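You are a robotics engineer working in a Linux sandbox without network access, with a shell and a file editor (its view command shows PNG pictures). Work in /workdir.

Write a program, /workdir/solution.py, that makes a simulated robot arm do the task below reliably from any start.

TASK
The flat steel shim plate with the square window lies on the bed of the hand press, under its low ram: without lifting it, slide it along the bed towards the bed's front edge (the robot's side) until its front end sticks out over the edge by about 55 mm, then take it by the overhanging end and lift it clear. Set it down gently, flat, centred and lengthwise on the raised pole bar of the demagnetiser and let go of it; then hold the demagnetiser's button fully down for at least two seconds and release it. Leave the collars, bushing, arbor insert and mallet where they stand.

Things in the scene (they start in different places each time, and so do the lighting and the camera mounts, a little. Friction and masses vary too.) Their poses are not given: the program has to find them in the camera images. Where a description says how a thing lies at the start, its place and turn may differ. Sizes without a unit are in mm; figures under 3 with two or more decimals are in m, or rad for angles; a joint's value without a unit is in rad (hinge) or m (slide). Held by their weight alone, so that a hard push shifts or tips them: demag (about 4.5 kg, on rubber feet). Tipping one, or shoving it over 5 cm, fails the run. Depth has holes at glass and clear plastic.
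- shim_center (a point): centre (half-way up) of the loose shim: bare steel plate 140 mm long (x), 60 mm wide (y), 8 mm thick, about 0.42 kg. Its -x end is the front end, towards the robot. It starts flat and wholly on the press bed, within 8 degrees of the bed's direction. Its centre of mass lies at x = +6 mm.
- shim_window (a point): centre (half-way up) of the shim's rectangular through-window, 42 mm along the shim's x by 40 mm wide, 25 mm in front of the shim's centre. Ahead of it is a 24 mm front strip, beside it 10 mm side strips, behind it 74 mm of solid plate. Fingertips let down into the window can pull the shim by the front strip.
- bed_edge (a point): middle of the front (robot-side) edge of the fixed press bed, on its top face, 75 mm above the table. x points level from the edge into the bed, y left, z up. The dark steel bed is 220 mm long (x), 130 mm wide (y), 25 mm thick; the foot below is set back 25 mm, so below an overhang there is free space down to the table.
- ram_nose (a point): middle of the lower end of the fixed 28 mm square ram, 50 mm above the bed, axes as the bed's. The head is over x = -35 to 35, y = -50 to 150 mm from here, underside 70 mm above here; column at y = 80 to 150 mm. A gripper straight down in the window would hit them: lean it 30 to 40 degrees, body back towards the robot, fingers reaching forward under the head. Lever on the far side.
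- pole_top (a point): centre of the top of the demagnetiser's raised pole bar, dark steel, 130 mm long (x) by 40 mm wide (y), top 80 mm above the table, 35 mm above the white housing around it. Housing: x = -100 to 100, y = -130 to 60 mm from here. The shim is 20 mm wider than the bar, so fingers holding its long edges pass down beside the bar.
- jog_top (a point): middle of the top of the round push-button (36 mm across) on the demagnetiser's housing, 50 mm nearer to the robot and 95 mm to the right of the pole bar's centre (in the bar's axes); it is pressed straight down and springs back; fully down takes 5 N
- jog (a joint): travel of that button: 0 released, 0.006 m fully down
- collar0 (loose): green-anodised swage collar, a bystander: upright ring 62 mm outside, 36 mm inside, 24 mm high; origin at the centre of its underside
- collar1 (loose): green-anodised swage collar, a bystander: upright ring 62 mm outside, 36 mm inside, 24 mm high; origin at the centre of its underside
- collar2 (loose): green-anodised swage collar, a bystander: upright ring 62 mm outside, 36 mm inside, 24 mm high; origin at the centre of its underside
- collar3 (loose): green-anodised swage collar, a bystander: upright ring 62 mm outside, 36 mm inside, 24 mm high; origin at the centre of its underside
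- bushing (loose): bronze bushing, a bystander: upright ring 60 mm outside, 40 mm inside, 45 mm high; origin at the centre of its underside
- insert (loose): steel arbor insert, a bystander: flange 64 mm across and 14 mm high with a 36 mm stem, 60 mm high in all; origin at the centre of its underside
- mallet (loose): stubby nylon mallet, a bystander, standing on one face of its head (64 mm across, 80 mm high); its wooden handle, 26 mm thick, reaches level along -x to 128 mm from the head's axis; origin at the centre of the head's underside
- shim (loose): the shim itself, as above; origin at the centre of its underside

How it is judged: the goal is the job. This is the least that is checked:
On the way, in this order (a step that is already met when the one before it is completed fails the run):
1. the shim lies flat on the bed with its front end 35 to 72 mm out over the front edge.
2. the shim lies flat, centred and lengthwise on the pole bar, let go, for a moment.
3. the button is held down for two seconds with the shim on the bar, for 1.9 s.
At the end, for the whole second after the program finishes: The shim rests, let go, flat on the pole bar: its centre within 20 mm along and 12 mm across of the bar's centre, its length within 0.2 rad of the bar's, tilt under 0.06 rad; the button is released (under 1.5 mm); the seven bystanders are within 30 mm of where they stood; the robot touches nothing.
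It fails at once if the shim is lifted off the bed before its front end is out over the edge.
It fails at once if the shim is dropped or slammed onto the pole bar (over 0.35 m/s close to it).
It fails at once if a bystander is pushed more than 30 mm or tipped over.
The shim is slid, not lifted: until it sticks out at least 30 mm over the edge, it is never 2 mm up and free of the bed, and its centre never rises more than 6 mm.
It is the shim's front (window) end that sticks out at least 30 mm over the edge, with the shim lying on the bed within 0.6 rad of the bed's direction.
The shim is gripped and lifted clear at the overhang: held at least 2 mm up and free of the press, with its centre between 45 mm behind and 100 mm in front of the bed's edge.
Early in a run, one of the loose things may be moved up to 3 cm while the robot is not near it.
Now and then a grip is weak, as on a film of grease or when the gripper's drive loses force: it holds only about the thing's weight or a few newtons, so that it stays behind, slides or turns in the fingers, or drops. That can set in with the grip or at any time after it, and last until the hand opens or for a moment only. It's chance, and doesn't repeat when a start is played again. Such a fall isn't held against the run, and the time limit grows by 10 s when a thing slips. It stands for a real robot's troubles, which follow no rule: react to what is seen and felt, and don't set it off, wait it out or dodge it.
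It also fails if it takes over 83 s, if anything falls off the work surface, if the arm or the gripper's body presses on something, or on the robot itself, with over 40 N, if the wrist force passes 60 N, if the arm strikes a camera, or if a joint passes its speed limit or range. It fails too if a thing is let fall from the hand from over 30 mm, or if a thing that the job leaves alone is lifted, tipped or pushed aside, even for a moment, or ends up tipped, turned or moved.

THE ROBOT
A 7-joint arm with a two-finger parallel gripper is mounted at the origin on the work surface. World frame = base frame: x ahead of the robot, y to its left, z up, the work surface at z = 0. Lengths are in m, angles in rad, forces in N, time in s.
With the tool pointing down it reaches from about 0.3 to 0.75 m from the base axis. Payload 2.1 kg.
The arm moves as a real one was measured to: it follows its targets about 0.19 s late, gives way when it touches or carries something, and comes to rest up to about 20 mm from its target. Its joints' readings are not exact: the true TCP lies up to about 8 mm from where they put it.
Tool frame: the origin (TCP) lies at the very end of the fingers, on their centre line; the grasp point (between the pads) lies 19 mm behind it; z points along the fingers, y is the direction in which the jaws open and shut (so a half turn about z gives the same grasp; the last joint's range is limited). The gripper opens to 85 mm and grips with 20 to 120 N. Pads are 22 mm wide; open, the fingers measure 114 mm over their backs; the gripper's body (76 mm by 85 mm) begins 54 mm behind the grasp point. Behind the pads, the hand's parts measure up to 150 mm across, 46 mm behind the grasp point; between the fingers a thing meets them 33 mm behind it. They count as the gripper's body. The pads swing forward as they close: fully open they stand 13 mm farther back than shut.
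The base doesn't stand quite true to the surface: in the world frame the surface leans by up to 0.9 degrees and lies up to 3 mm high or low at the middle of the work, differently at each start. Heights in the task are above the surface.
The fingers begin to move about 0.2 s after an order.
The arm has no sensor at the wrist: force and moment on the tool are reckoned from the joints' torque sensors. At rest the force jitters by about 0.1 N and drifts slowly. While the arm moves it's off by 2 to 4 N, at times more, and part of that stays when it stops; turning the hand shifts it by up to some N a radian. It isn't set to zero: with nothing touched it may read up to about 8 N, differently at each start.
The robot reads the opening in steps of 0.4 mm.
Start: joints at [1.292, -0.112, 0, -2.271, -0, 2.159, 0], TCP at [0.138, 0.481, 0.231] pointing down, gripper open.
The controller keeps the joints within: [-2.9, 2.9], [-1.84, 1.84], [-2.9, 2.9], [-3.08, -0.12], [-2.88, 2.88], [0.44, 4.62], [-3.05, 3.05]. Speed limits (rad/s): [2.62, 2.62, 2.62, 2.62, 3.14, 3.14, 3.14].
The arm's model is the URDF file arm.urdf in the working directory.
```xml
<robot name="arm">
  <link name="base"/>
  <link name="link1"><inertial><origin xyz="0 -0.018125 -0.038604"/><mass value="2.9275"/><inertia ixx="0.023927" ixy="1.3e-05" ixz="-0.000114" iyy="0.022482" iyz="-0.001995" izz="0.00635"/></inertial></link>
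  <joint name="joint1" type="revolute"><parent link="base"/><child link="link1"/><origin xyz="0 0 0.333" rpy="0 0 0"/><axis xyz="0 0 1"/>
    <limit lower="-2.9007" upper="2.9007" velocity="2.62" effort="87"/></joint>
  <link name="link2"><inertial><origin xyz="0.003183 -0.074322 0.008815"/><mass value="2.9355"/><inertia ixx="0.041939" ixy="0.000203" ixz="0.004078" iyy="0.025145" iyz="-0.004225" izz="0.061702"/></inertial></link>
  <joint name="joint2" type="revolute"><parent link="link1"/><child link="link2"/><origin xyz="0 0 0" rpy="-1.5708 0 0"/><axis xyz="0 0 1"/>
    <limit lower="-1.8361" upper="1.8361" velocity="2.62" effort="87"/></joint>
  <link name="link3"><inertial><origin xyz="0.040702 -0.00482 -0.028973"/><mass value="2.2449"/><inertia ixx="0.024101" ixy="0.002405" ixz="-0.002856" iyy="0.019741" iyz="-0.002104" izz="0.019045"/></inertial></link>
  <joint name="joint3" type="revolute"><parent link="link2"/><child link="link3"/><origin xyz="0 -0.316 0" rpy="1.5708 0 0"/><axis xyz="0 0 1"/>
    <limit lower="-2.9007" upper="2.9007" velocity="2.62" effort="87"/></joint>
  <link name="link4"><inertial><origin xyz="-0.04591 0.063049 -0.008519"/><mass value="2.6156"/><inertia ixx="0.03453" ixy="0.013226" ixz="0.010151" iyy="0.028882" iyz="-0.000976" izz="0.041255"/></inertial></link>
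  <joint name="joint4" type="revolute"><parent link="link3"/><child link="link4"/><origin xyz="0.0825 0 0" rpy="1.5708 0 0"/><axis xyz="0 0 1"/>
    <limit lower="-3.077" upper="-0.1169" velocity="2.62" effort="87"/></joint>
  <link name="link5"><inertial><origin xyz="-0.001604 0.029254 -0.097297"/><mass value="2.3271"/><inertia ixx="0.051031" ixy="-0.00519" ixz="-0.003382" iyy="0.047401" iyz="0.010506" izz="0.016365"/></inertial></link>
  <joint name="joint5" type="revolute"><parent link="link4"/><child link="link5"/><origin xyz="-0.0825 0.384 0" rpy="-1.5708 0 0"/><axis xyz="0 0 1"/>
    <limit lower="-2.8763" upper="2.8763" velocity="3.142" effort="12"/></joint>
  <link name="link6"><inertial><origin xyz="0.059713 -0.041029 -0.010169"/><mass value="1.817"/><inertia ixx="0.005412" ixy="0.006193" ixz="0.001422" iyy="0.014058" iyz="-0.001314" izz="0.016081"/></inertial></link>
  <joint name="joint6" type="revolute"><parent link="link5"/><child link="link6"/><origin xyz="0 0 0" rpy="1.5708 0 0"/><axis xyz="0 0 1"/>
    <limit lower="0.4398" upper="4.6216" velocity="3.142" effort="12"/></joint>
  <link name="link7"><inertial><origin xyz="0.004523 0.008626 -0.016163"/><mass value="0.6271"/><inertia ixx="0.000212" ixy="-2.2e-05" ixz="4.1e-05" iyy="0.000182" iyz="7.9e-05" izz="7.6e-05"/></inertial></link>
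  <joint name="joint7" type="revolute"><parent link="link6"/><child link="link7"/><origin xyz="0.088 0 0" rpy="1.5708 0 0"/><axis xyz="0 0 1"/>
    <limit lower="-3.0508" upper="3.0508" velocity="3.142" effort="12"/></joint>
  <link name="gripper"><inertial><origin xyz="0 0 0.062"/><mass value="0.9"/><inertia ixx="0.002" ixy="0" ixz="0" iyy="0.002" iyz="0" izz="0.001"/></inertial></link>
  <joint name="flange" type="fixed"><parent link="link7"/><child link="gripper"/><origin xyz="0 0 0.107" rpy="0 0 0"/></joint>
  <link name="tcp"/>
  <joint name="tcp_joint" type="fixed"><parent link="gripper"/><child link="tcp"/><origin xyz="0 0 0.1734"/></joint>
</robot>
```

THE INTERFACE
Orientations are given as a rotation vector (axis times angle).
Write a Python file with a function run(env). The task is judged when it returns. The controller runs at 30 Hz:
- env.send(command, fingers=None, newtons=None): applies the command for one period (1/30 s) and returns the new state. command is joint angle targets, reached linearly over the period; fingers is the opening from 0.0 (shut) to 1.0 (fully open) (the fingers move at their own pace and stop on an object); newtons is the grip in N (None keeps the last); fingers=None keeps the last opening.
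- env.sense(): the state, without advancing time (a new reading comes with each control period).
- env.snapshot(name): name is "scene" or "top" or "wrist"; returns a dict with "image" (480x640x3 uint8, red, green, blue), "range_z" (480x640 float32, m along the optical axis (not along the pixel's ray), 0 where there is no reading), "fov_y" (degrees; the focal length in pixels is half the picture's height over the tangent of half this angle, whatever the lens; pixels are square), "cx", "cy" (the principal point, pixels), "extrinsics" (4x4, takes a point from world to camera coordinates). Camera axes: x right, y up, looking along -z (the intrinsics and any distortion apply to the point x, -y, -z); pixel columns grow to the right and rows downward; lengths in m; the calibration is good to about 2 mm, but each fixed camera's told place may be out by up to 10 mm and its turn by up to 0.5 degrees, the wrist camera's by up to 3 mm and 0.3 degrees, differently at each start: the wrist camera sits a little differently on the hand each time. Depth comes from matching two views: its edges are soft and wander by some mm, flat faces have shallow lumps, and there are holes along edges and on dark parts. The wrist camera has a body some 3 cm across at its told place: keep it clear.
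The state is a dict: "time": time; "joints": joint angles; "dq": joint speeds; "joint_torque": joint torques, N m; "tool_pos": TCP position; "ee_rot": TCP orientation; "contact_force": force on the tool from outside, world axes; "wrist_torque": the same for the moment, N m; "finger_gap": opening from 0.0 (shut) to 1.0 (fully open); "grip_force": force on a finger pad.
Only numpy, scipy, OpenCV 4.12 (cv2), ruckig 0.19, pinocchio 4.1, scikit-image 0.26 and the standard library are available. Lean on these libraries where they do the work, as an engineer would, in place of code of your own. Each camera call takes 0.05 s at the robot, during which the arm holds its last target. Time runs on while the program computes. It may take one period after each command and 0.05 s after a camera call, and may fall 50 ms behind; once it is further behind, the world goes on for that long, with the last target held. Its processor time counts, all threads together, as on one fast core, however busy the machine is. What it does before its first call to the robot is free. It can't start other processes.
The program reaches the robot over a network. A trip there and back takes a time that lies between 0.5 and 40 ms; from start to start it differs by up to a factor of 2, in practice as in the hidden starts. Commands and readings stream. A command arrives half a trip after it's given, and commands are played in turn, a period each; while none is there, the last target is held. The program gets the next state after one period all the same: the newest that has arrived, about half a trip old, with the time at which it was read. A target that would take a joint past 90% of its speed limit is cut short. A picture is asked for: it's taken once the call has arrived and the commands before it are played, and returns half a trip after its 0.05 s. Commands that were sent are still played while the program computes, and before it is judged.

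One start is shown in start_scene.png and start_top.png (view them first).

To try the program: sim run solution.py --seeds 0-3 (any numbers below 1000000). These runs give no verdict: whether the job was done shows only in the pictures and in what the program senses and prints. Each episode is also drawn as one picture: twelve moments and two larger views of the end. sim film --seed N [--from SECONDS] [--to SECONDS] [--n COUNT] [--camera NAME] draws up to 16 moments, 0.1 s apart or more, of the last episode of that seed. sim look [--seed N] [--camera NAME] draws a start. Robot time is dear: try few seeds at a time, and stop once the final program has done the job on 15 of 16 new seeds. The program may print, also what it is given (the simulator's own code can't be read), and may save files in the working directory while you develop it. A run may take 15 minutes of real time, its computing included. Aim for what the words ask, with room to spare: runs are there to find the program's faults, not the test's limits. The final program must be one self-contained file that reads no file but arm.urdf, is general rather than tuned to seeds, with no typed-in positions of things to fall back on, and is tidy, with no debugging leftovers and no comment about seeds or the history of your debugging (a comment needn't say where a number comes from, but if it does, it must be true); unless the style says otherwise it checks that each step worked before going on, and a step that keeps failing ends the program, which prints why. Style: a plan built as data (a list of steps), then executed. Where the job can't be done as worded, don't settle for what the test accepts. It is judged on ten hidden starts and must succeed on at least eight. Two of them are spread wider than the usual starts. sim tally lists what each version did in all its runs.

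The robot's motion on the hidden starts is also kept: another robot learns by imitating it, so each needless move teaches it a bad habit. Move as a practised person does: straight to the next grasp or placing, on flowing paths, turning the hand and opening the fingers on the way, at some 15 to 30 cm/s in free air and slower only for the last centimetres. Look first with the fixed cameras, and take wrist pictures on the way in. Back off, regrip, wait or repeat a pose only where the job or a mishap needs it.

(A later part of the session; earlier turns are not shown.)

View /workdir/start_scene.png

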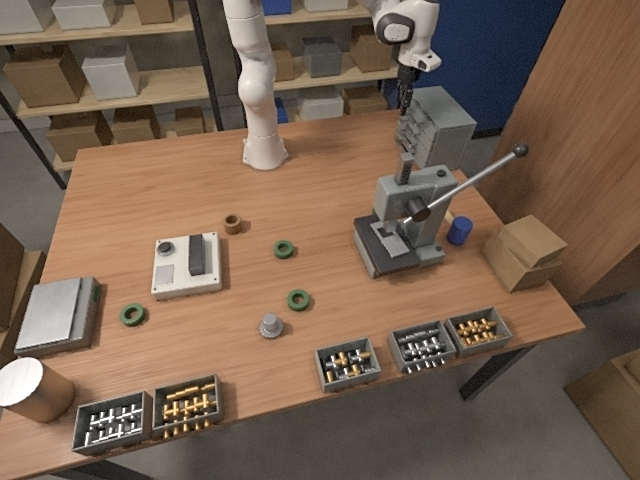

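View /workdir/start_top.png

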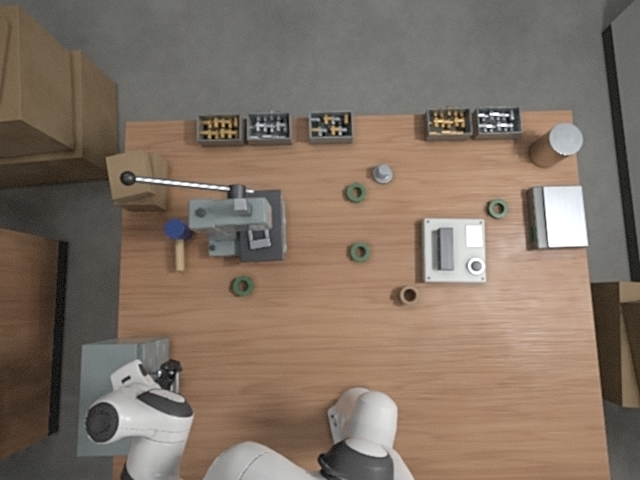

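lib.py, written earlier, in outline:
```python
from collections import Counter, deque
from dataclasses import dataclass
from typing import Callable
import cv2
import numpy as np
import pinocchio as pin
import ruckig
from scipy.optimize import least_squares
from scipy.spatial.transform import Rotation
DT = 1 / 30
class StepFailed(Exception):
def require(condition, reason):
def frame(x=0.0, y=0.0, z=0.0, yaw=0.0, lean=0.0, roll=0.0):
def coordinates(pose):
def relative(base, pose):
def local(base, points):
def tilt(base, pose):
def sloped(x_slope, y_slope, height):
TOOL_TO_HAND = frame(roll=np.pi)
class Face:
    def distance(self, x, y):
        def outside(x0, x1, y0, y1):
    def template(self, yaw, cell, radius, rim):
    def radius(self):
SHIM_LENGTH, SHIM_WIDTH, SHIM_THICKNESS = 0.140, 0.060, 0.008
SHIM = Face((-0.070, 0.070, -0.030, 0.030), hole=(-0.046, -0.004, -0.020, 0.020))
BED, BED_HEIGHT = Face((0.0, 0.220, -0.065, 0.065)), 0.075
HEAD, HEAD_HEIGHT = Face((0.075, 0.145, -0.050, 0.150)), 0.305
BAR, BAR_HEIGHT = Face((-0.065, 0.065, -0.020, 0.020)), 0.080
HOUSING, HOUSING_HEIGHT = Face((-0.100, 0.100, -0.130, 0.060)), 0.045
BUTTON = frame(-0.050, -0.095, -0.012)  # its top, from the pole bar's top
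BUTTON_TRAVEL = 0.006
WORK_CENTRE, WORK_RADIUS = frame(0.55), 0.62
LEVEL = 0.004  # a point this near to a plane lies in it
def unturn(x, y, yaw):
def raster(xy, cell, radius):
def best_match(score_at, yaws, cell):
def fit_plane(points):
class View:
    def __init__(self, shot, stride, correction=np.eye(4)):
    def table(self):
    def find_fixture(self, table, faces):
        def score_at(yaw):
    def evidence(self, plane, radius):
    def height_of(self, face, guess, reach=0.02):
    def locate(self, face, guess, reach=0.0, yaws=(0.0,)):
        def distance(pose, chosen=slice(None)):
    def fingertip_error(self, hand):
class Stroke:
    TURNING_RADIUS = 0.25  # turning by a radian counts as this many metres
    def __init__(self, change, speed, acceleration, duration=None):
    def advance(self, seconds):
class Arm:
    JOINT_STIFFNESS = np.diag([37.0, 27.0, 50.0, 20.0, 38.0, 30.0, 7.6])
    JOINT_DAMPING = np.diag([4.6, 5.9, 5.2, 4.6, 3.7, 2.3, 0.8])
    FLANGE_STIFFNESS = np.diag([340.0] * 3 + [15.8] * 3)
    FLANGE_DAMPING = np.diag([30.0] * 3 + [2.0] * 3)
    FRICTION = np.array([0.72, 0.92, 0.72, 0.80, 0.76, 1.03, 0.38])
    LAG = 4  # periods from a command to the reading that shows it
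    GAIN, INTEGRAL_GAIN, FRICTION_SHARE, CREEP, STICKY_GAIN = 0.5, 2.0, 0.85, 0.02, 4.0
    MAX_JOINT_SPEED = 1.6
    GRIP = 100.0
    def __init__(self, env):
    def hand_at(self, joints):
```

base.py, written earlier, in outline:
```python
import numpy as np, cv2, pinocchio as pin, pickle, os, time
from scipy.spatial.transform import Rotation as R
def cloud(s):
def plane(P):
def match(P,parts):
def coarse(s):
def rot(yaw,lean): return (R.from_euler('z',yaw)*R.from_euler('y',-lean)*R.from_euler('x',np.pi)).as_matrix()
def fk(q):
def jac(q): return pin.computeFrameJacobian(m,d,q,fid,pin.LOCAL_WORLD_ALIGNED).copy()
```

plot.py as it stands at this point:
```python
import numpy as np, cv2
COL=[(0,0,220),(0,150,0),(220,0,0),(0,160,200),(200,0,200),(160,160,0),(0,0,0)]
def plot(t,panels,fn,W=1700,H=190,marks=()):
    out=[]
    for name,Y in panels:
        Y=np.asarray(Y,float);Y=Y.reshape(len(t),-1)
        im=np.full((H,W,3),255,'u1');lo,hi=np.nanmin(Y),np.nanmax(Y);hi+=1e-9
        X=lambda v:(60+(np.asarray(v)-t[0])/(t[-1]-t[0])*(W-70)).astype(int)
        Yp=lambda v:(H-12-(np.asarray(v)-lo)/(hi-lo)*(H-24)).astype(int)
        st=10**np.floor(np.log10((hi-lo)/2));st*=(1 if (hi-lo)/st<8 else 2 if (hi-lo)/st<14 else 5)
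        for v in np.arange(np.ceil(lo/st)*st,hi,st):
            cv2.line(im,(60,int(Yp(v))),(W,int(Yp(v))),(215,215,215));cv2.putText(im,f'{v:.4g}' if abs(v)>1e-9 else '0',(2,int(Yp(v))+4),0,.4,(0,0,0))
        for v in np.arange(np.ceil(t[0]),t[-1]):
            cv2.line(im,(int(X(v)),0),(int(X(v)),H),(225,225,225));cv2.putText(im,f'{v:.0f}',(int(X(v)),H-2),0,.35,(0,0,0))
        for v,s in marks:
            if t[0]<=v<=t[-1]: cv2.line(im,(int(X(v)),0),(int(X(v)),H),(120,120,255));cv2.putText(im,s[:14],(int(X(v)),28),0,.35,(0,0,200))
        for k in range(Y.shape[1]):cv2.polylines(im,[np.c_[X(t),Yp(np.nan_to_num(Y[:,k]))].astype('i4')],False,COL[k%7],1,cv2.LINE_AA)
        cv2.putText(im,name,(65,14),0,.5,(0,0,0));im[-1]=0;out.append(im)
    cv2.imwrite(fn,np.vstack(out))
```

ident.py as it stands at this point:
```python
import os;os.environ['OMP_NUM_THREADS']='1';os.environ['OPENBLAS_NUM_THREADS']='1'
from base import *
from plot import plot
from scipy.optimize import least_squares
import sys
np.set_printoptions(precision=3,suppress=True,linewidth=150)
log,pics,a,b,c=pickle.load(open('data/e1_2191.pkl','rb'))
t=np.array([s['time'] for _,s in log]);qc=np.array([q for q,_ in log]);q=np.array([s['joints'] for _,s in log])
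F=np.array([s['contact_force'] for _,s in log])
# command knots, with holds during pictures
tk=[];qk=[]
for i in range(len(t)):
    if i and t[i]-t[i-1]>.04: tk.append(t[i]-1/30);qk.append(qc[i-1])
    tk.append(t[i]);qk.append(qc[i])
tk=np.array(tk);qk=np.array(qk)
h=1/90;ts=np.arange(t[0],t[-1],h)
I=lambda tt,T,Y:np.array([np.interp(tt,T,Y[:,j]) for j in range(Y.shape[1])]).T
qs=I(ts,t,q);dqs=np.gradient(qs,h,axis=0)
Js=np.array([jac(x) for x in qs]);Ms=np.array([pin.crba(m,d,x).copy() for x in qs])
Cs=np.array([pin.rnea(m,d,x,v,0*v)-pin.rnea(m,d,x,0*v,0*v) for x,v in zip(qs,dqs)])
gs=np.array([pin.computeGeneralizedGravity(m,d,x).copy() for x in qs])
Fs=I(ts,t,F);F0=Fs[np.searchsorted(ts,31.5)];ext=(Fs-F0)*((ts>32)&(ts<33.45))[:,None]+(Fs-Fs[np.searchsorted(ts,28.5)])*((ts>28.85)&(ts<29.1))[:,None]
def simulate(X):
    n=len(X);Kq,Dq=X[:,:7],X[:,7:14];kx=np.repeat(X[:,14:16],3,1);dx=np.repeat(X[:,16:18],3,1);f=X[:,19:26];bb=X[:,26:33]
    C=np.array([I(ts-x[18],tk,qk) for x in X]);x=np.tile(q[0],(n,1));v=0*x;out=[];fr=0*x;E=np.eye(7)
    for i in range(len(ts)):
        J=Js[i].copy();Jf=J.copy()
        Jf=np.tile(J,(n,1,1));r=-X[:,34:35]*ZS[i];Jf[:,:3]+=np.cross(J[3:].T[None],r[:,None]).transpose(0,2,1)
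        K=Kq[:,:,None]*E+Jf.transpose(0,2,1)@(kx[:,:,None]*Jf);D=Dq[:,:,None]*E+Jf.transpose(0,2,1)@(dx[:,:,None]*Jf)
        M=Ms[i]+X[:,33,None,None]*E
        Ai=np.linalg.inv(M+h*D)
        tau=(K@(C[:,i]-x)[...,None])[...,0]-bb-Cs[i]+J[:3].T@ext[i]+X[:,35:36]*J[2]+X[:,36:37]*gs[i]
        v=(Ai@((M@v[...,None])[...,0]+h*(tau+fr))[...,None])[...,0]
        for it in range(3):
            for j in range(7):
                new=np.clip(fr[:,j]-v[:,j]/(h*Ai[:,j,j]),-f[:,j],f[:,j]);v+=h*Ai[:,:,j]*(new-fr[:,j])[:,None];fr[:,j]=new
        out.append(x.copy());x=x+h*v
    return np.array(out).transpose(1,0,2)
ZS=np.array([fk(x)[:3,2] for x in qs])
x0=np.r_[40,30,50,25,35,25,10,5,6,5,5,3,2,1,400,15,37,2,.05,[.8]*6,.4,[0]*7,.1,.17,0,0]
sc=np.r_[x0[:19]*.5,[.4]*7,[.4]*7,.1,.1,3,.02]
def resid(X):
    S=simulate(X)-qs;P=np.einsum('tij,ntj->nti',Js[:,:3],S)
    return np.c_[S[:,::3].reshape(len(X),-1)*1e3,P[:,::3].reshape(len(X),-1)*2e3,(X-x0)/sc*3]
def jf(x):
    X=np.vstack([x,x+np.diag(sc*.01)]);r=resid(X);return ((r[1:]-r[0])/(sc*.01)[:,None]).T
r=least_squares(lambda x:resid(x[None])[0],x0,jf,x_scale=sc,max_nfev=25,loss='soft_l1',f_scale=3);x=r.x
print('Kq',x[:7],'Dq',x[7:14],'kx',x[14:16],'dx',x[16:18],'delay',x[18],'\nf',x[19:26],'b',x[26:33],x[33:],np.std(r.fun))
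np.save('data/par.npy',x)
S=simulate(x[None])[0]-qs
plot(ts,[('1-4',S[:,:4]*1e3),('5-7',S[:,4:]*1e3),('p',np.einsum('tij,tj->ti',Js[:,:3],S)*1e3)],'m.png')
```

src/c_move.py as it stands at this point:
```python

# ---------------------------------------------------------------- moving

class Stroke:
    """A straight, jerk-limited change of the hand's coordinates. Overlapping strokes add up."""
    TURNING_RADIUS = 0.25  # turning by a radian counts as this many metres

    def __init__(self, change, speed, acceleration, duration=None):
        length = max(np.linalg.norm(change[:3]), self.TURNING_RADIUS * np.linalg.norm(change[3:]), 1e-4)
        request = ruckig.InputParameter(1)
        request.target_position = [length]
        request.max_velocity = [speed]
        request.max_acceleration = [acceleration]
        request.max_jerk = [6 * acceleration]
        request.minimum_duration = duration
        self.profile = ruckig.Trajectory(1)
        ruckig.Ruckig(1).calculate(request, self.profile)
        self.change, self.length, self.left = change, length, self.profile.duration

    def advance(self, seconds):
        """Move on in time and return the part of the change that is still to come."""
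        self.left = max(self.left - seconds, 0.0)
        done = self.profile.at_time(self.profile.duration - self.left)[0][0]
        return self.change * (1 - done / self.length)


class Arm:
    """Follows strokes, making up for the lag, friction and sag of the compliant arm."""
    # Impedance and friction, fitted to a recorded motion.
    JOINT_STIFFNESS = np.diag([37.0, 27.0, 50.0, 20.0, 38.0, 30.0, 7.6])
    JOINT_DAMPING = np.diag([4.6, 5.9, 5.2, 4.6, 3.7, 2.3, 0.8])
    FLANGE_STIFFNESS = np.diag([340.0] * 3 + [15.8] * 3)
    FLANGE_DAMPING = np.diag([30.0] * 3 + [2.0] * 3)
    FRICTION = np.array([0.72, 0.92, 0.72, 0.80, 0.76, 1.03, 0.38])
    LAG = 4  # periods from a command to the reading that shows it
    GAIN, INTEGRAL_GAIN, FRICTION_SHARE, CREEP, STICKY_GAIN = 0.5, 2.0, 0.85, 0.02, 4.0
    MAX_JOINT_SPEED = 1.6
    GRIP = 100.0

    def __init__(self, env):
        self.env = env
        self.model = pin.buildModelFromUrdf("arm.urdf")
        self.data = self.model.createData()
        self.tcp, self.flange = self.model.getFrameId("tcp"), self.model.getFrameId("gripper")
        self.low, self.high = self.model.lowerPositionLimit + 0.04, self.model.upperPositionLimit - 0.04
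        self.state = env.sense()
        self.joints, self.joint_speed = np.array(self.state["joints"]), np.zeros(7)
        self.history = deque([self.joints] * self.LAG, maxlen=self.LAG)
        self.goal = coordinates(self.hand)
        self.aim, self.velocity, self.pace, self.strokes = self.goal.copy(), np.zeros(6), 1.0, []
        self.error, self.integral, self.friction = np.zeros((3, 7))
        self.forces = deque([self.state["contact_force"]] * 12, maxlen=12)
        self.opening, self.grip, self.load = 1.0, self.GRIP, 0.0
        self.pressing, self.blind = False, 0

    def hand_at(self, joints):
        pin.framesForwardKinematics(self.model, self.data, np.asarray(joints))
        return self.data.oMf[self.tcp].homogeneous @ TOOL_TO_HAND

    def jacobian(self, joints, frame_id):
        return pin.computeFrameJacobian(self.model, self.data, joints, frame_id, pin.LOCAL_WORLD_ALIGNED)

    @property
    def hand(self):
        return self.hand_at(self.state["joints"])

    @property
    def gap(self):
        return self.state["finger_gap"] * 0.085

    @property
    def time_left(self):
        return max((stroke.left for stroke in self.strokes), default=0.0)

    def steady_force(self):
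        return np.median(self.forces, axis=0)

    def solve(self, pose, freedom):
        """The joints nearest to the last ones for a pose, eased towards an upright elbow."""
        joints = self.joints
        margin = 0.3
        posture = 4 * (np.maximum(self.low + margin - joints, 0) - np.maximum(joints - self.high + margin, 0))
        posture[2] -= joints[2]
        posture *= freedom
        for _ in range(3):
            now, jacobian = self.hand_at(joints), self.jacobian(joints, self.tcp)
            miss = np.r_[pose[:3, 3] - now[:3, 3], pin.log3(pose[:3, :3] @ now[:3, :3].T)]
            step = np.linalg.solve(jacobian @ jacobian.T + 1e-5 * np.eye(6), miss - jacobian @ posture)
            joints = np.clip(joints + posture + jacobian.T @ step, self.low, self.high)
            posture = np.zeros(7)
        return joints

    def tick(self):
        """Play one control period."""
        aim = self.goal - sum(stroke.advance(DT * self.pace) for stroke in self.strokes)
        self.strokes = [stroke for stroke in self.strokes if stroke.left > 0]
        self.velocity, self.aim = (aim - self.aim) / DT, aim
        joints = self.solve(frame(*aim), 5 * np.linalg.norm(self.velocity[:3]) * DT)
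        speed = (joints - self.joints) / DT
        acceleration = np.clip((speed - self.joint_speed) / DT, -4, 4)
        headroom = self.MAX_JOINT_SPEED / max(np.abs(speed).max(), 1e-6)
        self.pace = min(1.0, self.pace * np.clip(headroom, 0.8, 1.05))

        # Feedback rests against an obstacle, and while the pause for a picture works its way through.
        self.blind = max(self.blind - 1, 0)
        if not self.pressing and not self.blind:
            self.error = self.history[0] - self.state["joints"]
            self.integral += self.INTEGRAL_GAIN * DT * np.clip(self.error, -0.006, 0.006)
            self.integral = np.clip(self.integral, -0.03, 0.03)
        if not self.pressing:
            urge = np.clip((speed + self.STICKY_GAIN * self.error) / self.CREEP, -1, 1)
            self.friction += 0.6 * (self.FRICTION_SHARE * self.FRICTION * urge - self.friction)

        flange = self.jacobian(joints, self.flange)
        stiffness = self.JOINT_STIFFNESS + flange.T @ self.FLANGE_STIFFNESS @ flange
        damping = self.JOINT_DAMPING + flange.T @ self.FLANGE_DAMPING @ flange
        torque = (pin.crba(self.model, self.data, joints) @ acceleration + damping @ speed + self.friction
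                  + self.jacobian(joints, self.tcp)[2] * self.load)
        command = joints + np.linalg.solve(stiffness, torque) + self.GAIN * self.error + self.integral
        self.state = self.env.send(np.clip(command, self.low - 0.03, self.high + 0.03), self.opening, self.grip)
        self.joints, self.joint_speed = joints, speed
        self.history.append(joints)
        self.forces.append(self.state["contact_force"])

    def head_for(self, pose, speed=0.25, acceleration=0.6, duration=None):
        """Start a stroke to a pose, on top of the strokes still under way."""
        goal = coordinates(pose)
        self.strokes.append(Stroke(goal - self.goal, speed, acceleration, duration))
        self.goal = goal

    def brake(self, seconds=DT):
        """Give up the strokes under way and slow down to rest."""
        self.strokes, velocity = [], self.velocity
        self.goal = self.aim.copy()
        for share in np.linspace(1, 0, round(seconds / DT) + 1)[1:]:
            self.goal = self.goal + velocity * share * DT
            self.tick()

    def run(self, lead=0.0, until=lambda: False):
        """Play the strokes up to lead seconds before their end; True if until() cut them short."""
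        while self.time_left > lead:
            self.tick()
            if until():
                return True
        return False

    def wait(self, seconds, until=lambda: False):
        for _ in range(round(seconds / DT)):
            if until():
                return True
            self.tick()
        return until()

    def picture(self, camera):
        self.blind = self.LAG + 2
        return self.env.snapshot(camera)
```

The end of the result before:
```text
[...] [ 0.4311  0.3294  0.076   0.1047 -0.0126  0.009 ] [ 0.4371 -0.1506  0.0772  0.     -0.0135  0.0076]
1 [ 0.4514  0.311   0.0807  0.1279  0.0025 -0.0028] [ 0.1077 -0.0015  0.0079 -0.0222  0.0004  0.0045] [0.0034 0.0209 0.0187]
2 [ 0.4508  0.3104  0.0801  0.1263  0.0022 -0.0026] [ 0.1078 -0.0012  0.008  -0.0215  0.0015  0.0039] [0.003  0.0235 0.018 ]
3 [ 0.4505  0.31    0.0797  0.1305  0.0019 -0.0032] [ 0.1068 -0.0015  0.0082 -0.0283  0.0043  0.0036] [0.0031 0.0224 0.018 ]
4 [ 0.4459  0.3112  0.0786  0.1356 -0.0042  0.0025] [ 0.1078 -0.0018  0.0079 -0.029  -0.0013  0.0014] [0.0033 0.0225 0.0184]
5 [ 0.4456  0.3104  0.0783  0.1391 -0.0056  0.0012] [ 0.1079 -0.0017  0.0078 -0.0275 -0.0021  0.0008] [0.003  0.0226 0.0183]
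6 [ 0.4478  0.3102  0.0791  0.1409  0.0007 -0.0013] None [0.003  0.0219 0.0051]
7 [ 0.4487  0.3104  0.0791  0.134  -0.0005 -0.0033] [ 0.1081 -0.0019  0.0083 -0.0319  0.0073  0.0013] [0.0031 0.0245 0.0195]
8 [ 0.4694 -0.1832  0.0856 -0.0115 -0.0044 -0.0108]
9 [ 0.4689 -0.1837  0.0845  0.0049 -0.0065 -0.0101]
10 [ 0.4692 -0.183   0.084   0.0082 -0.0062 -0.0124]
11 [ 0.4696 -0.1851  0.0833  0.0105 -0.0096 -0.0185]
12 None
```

```bash
cd /workdir; cat > t10.py <<'E'
import os;os.environ['OPENBLAS_NUM_THREADS']='1'
from lib import *
import pickle,glob,time,base
np.set_printoptions(precision=4,suppress=True,linewidth=150)
C=lambda x:None if x is None else coordinates(x)[:4]
for f in sorted(glob.glob('data/g*.pkl')):
    D=pickle.load(open(f,'rb'))
    for n in('top','scene'):
        v=View(D[n],1);tb=v.table();a=v.find_fixture(tb,[(BED,BED_HEIGHT),(HEAD,HEAD_HEIGHT)]);b=v.find_fixture(tb,[(BAR,BAR_HEIGHT),(HOUSING,HOUSING_HEIGHT)])
        P=v.points;s=P[(np.hypot(P[:,0],P[:,1])<.11)&(abs(P[:,2]-.17)<.03)]
        r=least_squares(lambda c:np.hypot(s[:,0]-c[0],s[:,1]-c[1])-.055,[0,0],loss='soft_l1',f_scale=.003).x if len(s)>5 else None
        print(n,C(a),C(b),r)
log,pics,a,b,c=pickle.load(open('data/e1_2191.pkl','rb'))
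# green collars in the top and wrist pictures
for n,s,st in pics[:11]:
    v=View(s,1);hsv=cv2.cvtColor(s['image'],cv2.COLOR_RGB2HSV);m=((hsv[...,0]>35)&(hsv[...,0]<85)&(hsv[...,1]>50)&(v.depth>0)&(v.grid[...,2]>.015)).astype('u1')
    k,l,stt,_=cv2.connectedComponentsWithStats(m)
    print(n,[((v.grid[l==i].max(0)+v.grid[l==i].min(0))/2)[:2] for i in range(1,k) if stt[i,4]>100],st['joints'][[0,2,4,6]])
E
python t10.py
```

```text
top [0.477  0.09   0.0745 0.    ] [ 0.5069 -0.162   0.0801  0.0349] [ 0.0029 -0.0077]
scene [0.4827 0.0899 0.0667 0.0349] [ 0.5066 -0.1562  0.0716  0.0349] [-0.0019 -0.0023]
top [ 0.5555  0.1971  0.0837 -0.1396] [ 0.6155 -0.2229  0.0844 -0.1396] [0.0097 0.0034]
scene [ 0.5499  0.1966  0.0743 -0.1047] [ 0.6039 -0.2175  0.0715 -0.1396] [-0.003   0.0055]
top [ 0.4481  0.1912  0.0816 -0.1396] [ 0.4901 -0.2768  0.0818 -0.2094] [0.0091 0.0047]
scene [ 0.4425  0.1849  0.0911 -0.1396] [ 0.4785 -0.2771  0.0891 -0.1745] [-0.0057  0.0022]
top [0.4311 0.3294 0.076  0.1047] [ 0.4371 -0.1506  0.0772  0.    ] [-0.0034  0.0137]
scene [0.4489 0.3117 0.0731 0.1047] [ 0.4489 -0.1683  0.0761  0.0349] [ 0.0037 -0.0029]
top [ 0.5261  0.1789  0.0719 -0.0698] [ 0.4781 -0.0911  0.0732 -0.1047] [0.0003 0.0019]
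scene [ 0.5323  0.1673  0.0779 -0.0349] [ 0.4843 -0.1028  0.0805 -0.1396] [-0.0011 -0.008 ]
top [ 0.5088  0.2821  0.0716 -0.1396] [ 0.6589 -0.1979  0.0757 -0.0349] [-0.0026  0.0044]
scene [ 0.515   0.2761  0.0849 -0.1047] [ 0.6651 -0.1979  0.0887 -0.0349] [-0.0058 -0.0041]
top [] [ 1.292  0.     0.    -0.   ]
wrist [array([0.349 , 0.3307]), array([0.3809, 0.3348])] [ 1.0177 -0.1329 -0.1554  0.542 ]
wrist [array([0.3881, 0.3298]), array([0.3874, 0.3442])] [ 0.9394 -0.1469 -0.2418  0.7478]
wrist [array([0.3511, 0.3182]), array([0.3817, 0.3315])] [ 0.8955 -0.1561 -0.2949  0.8767]
wrist [array([0.378 , 0.3326]), array([0.3818, 0.3495])] [ 0.8181 -0.1401 -1.1766  1.6742]
wrist [] [ 0.7772 -0.1555 -1.243   1.7084]
wrist [array([0.3715, 0.3329])] [ 0.7024  0.0088 -0.3109  0.9177]
wrist [array([0.3505, 0.3156]), array([0.3683, 0.3361]), array([0.3906, 0.3521])] [ 0.6945  0.0089 -0.285   0.8822]
wrist [array([ 0.2844, -0.1014]), array([ 0.2842, -0.0754]), array([0.5266, 0.0049])] [ 0.1848 -0.518  -0.4698  0.1078]
wrist [array([ 0.2705, -0.1138]), array([ 0.286 , -0.0942])] [ 0.0505 -0.6885 -0.5338 -0.1188]
wrist [array([0.521 , 0.0048])] [ 0.3541 -0.8321 -0.3602 -0.1462]
```

```bash
cd /workdir; cat > fake.py <<'E'
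import os;os.environ['OPENBLAS_NUM_THREADS']='1'
import numpy as np, pinocchio as pin, base
from base import m,d,fid
X=np.load('data/par.npy');fl=m.getFrameId('gripper')
class Fake:
    def __init__(s,rng,var=1.):
        u=lambda a,n=None:1+var*a*rng.uniform(-1,1,n)
        s.Kq=X[:7]*u(.1,7);s.Dq=X[7:14]*u(.1,7);s.kx=np.repeat(X[14:16],3)*u(.1);s.dx=np.repeat(X[16:18],3)*u(.1);s.f=X[19:26]*u(.25,7)*u(.1);s.b=X[26:33]+var*rng.uniform(-.2,.2,7)*X[19:26]
        s.delay=.097+var*rng.uniform(-.012,.012);s.q=np.array([1.292,-.107,0,-2.2703,0,2.1594,0]);s.v=np.zeros(7);s.fr=np.zeros(7);s.t=0;s.tk=[-1,0];s.qk=[s.q,s.q];s.load=0
    def step(s,T):
        n=round(T*90);h=T/n;tk=np.array(s.tk[-12:]);qk=np.array(s.qk[-12:])
        for i in range(n):
            c=np.array([np.interp(s.t-s.delay,tk,qk[:,j]) for j in range(7)])
            J=pin.computeFrameJacobian(m,d,s.q,fl,pin.LOCAL_WORLD_ALIGNED);K=np.diag(s.Kq)+J.T*s.kx@J;D=np.diag(s.Dq)+J.T*s.dx@J
            M=pin.crba(m,d,s.q)+.037*np.eye(7);Ai=np.linalg.inv(M+h*D);g=pin.computeGeneralizedGravity(m,d,s.q).copy()
            tau=K@(c-s.q)-s.b-(pin.rnea(m,d,s.q,s.v,0*s.v)-g)+(X[35]-s.load)*J[2]+X[36]*g
            v=Ai@(M@s.v+h*(tau+s.fr))
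            for it in range(3):
                for j in range(7):
                    new=min(max(s.fr[j]-v[j]/(h*Ai[j,j]),-s.f[j]),s.f[j]);v+=h*Ai[:,j]*(new-s.fr[j]);s.fr[j]=new
            s.v=v;s.q=s.q+h*v;s.t+=h
    def sense(s): return dict(time=s.t,joints=s.q.copy(),dq=s.v.copy(),contact_force=np.zeros(3),finger_gap=1)
    def send(s,c,f=None,n=None):
        s.tk.append(s.t+1/30);s.qk.append(np.array(c));s.step(1/30);return s.sense()
    def snapshot(s,n): s.tk.append(s.t+.075);s.qk.append(s.qk[-1]);s.step(.075)
E
cat > t11.py <<'E'
from fake import *
from lib import *
from plot import plot
import sys
np.set_printoptions(precision=2,suppress=True,linewidth=170)
def trial(seed,var=1,wide=1,**kw):
    rng=np.random.default_rng(seed);U=lambda c,r:c+wide*r*rng.uniform(-1,1)
    bed=frame(U(.495,.07),U(.21,.13),.075,U(-.03,.2));bar=frame(U(.55,.12),U(-.18,.11),.08,U(-.05,.22))
    env=Fake(rng,var);A=type('A',(Arm,),kw);arm=A(env);log=[];ph=[0];tk=arm.tick
    def tick():
        tk();log.append((env.t,ph[0],*(arm.hand[:3,3]-arm.hand_at(arm.history[0]*0+H[-3] if len(H)>2 else arm.joints)[:3,3]),*arm.joints,*env.qk[-1],*env.v,*arm.hand[:3,3]));H.append(arm.joints)
    H=[];arm.tick=tick;r=np.radians
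    arm.head_for(bed@frame(-.04,0,.15,0,r(20)));arm.run(.9);arm.head_for(bed@frame(.04,0,.045,0,r(33)),.2,.4);arm.run(.8);arm.picture(0);arm.run(.3);arm.picture(0)
    arm.head_for(bed@frame(.08,0,.008,0,r(33)),.06,.2);arm.run(.3);ph[0]=1;arm.run();arm.wait(.15)
    ph[0]=2;arm.head_for(bed@frame(-.018,0,.005,0,r(12)),.09,.25);arm.run();arm.wait(.1);ph[0]=0
    arm.head_for(bed@frame(-.012,0,.02,0,r(12)),.1,.4);arm.run();arm.wait(.5);arm.picture(0)
    arm.head_for(bed@frame(-.014,0,-.013,0,r(12)),.08,.3);arm.run();ph[0]=3;arm.wait(.5);ph[0]=0;env.load=arm.load=4.1
    arm.head_for(bed@frame(-.024,0,.025,0,r(12)),.1,.4);arm.run(.1);arm.picture(0)
    arm.head_for(bar@frame(-.03,0,.015,0,r(12)));arm.run(1);arm.picture(0);arm.run(.4)
    arm.head_for(bar@frame(-.03,0,-.013,0,r(12)),.04,.2);arm.run(.3);ph[0]=4;arm.run();arm.wait(.1);ph[0]=5;arm.wait(1.5)
    L=np.array(log);e=L[:,2:5]*1e3;p=L[:,1]
    return L,np.array([abs(e).max(),abs(e[p==1]).max(),abs(e[p==2,2]).max(),abs(e[p==2,1]).max(),abs(e[p==3]).max(),abs(e[p==4]).max(),np.ptp(e[p==5][15:],axis=0).max(),abs(L[:,19:26]).max(),L[:,8].min(),abs(L[:,7]).max(),abs(L[:,9]).max(),abs(L[:,11]).max(),L[-1,0]]),coordinates(bed)[[0,1,3]]
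if __name__=='__main__':
    for s in range(16):
        L,r,b=trial(s,wide=1.3);print(r,b)
        if s==0: plot(L[:,0],[('e',L[:,2:5]*1e3),('q',L[:,5:12]),('c-q',L[:,12:19]-L[:,5:12]),('v',L[:,19:26]),('ph',L[:,1])],'m.png',H=230)
E
time python t11.py
```

View /workdir/m.png

```text
[19.5   1.31  1.67  3.36  2.69  1.71  0.34  1.61 -2.94  0.37  1.43  1.79 13.47] [ 0.52  0.13 -0.27]
[19.33  1.17  3.43  2.47  1.24  1.57  0.01  1.29 -2.38  0.21  0.96  1.7  14.51] [ 0.5   0.36 -0.22]
[19.67  1.15  2.39  2.3   2.69  1.69  0.02  2.22 -2.87  0.55  2.01  1.97 14.11] [0.45 0.14 0.13]
[17.47  2.65  3.28  2.32  1.17  2.69  1.19  2.06 -2.94  2.05  1.23  0.95 14.47] [0.42 0.12 0.13]
[18.86  1.13  1.85  1.32  2.83  1.93  0.02  0.96 -2.85  0.31  0.29  0.44 13.97] [0.58 0.21 0.22]
[20.84  1.57  1.38  1.99  2.34  2.79  0.34  1.06 -2.63  0.31  0.9   1.38 14.61] [ 0.55  0.31 -0.02]
[16.37  1.46  1.56  2.13  1.84  0.88  0.21  1.72 -2.67  0.31  1.56  1.8  13.17] [ 0.5   0.16 -0.1 ]
[21.27  1.65  1.37  3.28  1.9   1.4   0.36  1.11 -2.72  0.31  0.95  1.36 14.27] [0.52 0.34 0.11]
[18.33  1.85  1.37  1.18  2.02  3.08  0.33  1.35 -2.41  0.18  1.05  1.73 13.87] [ 0.46  0.37 -0.12]
[17.91  1.3   2.15  2.13  2.5   1.64  0.75  1.64 -2.61  0.46  0.99  1.14 13.61] [0.56 0.14 0.02]
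[19.16  0.97  3.38  0.68  1.91  1.11  0.    0.98 -2.76  0.27  0.14  0.25 13.91] [0.58 0.11 0.14]
[17.89  1.66  1.17  2.45  1.55  2.73  0.01  1.79 -2.93  0.59  1.73  1.97 14.07] [0.43 0.21 0.02]
[17.15  1.31  1.79  1.99  2.38  1.75  0.5   1.34 -2.82  0.47  1.08  1.82 14.34] [ 0.45  0.36 -0.19]
[20.27  1.21  2.2   2.04  2.02  2.74  0.42  0.88 -2.62  0.37  0.7   1.23 14.71] [0.56 0.33 0.13]
[21.3   1.21  1.68  2.5   1.57  1.33  0.38  1.63 -2.59  0.47  0.97  1.12 13.71] [0.56 0.16 0.08]
[21.66  0.74  3.28  2.34  1.22  0.84  0.02  1.23 -2.88  0.42  0.99  1.55 13.97] [ 0.53  0.32 -0.11]

real	0m4.393s
user	0m4.269s
sys	0m0.076s
```

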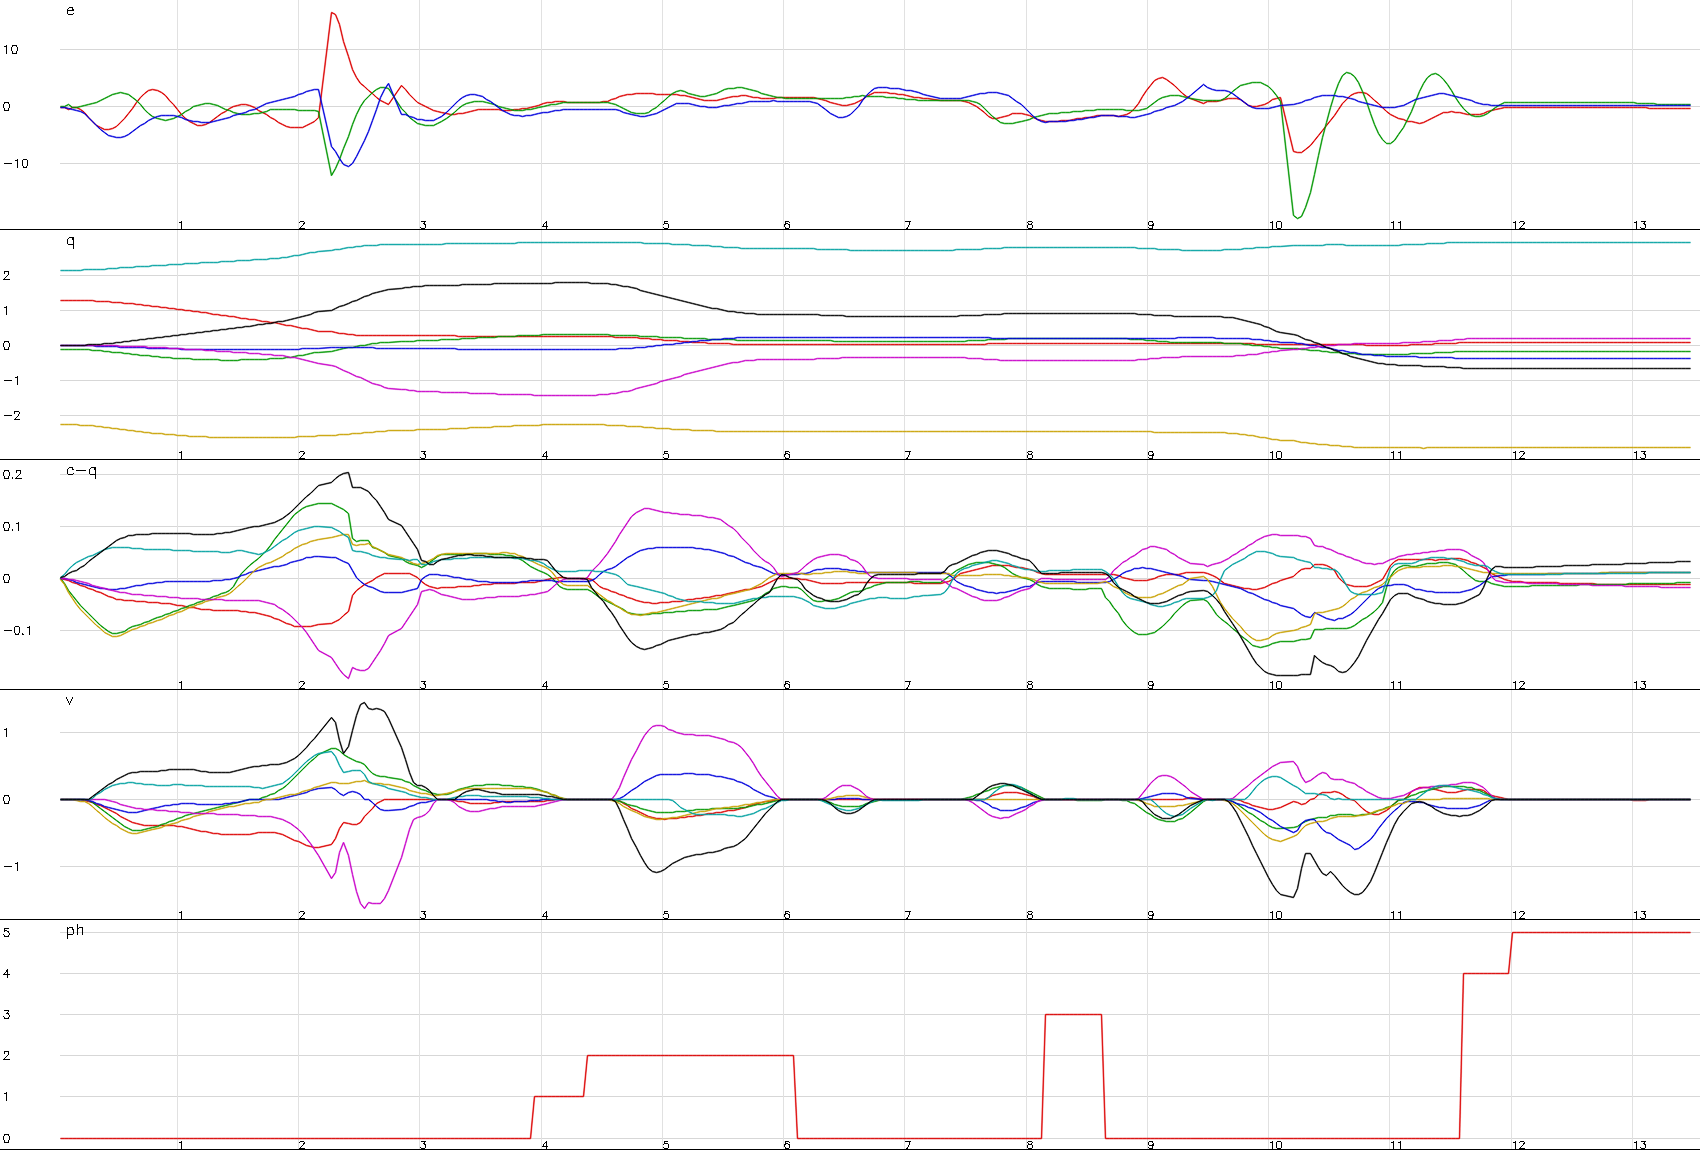

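```bash
cd /workdir; sed -i 's/margin = 0.3/margin = 0.15/' src/c_move.py; cat src/a_head.py src/b_see.py src/c_move.py > lib.py
cat > t12.py <<'E'
from t11 import *
from multiprocessing import Pool
def ev(k):
    rng=np.random.default_rng(k)
    kw=dict(GAIN=rng.uniform(0,1),INTEGRAL_GAIN=rng.uniform(.5,5),FRICTION_SHARE=rng.uniform(.7,1.05),CREEP=rng.choice([.005,.01,.02,.04]),STICKY_GAIN=rng.uniform(0,6))
    o=[]
    for s in range(10):
        L,r,b=trial(s,**kw);rough=np.abs(np.diff(L[:,26:29],3,axis=0)).mean()*1e3;o.append([*r[1:7],rough*10])
    return np.mean(o,0),np.max(o,0),kw
with Pool(4) as p:R_=p.map(ev,range(160))
R_.sort(key=lambda r:r[0]@[1,2,.5,.5,.7,1,1])
for r in R_[:14]:print(r[0],r[1],np.array(list(r[2].values()))*[1,1,1,100,1])
E
time python t12.py
cat > t13.py <<'E'
from t11 import *
P=[]
for s in (2,3,11):
    L,r,b=trial(s,wide=1.3);print(r,b);P.append(np.array([np.interp(np.linspace(0,14,400),L[:,0],L[:,j]) for j in range(5,12)]).T)
plot(np.linspace(0,14,400),[('q',p) for p in P],'m.png',H=300)
E
python t13.py
```

View /workdir/m.png

```text
[1.17 1.15 1.46 2.29 1.51 0.22 2.81] [1.68 1.96 2.8  2.87 2.82 0.45 3.15] [0.26 1.84 0.98 1.   3.6 ]
[1.45 1.14 1.44 2.28 1.43 0.2  2.84] [1.69 1.94 2.57 2.69 2.48 0.78 3.16] [0.43 1.45 1.02 1.   2.67]
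[1.22 1.19 1.73 2.34 1.47 0.41 2.85] [1.68 2.96 3.56 2.85 1.96 0.95 3.21] [0.33 2.32 0.9  0.5  3.39]
[1.44 1.42 1.75 1.66 1.43 0.18 2.79] [1.88 2.36 3.22 2.26 2.99 0.73 3.13] [0.21 1.19 0.93 1.   5.6 ]
[1.76 1.17 1.54 2.08 1.74 0.22 2.87] [2.03 2.35 2.66 3.29 3.02 0.74 3.22] [0.55 1.76 1.02 1.   1.34]
[1.35 1.52 2.1  1.61 1.58 0.15 2.78] [1.85 2.63 3.72 2.08 3.09 0.47 3.12] [0.15 1.26 0.88 1.   4.61]
[1.28 1.21 1.49 2.36 2.   0.54 2.82] [1.83 2.3  2.84 3.9  2.77 0.79 3.2 ] [0.34 2.56 1.03 0.5  0.58]
[1.54 1.2  1.56 2.47 1.69 0.36 2.89] [1.96 2.97 2.73 3.38 3.32 1.42 3.23] [0.49 2.12 0.95 1.   2.83]
[1.55 1.33 1.89 2.3  1.44 0.25 2.86] [2.11 2.31 3.47 2.75 1.98 0.83 3.18] [0.38 1.55 1.01 4.   4.66]
[1.11 1.57 2.36 1.89 1.72 0.26 2.77] [1.79 2.88 4.1  2.37 2.84 0.64 3.11] [0.12 1.66 0.84 0.5  0.97]
[1.58 1.73 2.11 1.71 1.38 0.12 2.83] [1.98 3.09 4.15 2.2  2.03 0.49 3.17] [0.41 1.07 0.88 2.   3.59]
[1.58 1.24 1.73 2.27 1.96 0.67 2.9 ] [2.29 2.62 3.14 2.87 3.88 3.49 3.22] [0.49 1.62 0.95 1.   5.6 ]
[1.28 1.35 1.75 2.76 2.22 0.62 2.81] [2.05 2.84 3.36 4.32 2.99 0.9  3.2 ] [0.25 2.87 0.97 1.   1.23]
[1.89 1.59 1.94 1.8  1.91 0.23 2.77] [2.43 2.67 3.8  2.58 4.34 0.54 3.1 ] [0.02 0.98 0.93 2.   4.62]
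[19.78  1.14  2.4   2.31  2.7   1.7   0.02  2.2  -2.87  0.56  2.01  1.97 14.11] [0.45 0.14 0.13]
[17.46  2.73  3.55  2.66  1.05  2.6   1.14  2.05 -2.94  2.06  1.23  0.96 14.47] [0.42 0.12 0.13]
[17.89  1.67  1.17  2.47  1.55  2.73  0.01  1.79 -2.93  0.58  1.73  1.97 14.07] [0.43 0.21 0.02]

real	1m28.779s
user	5m47.185s
sys	0m0.299s
```

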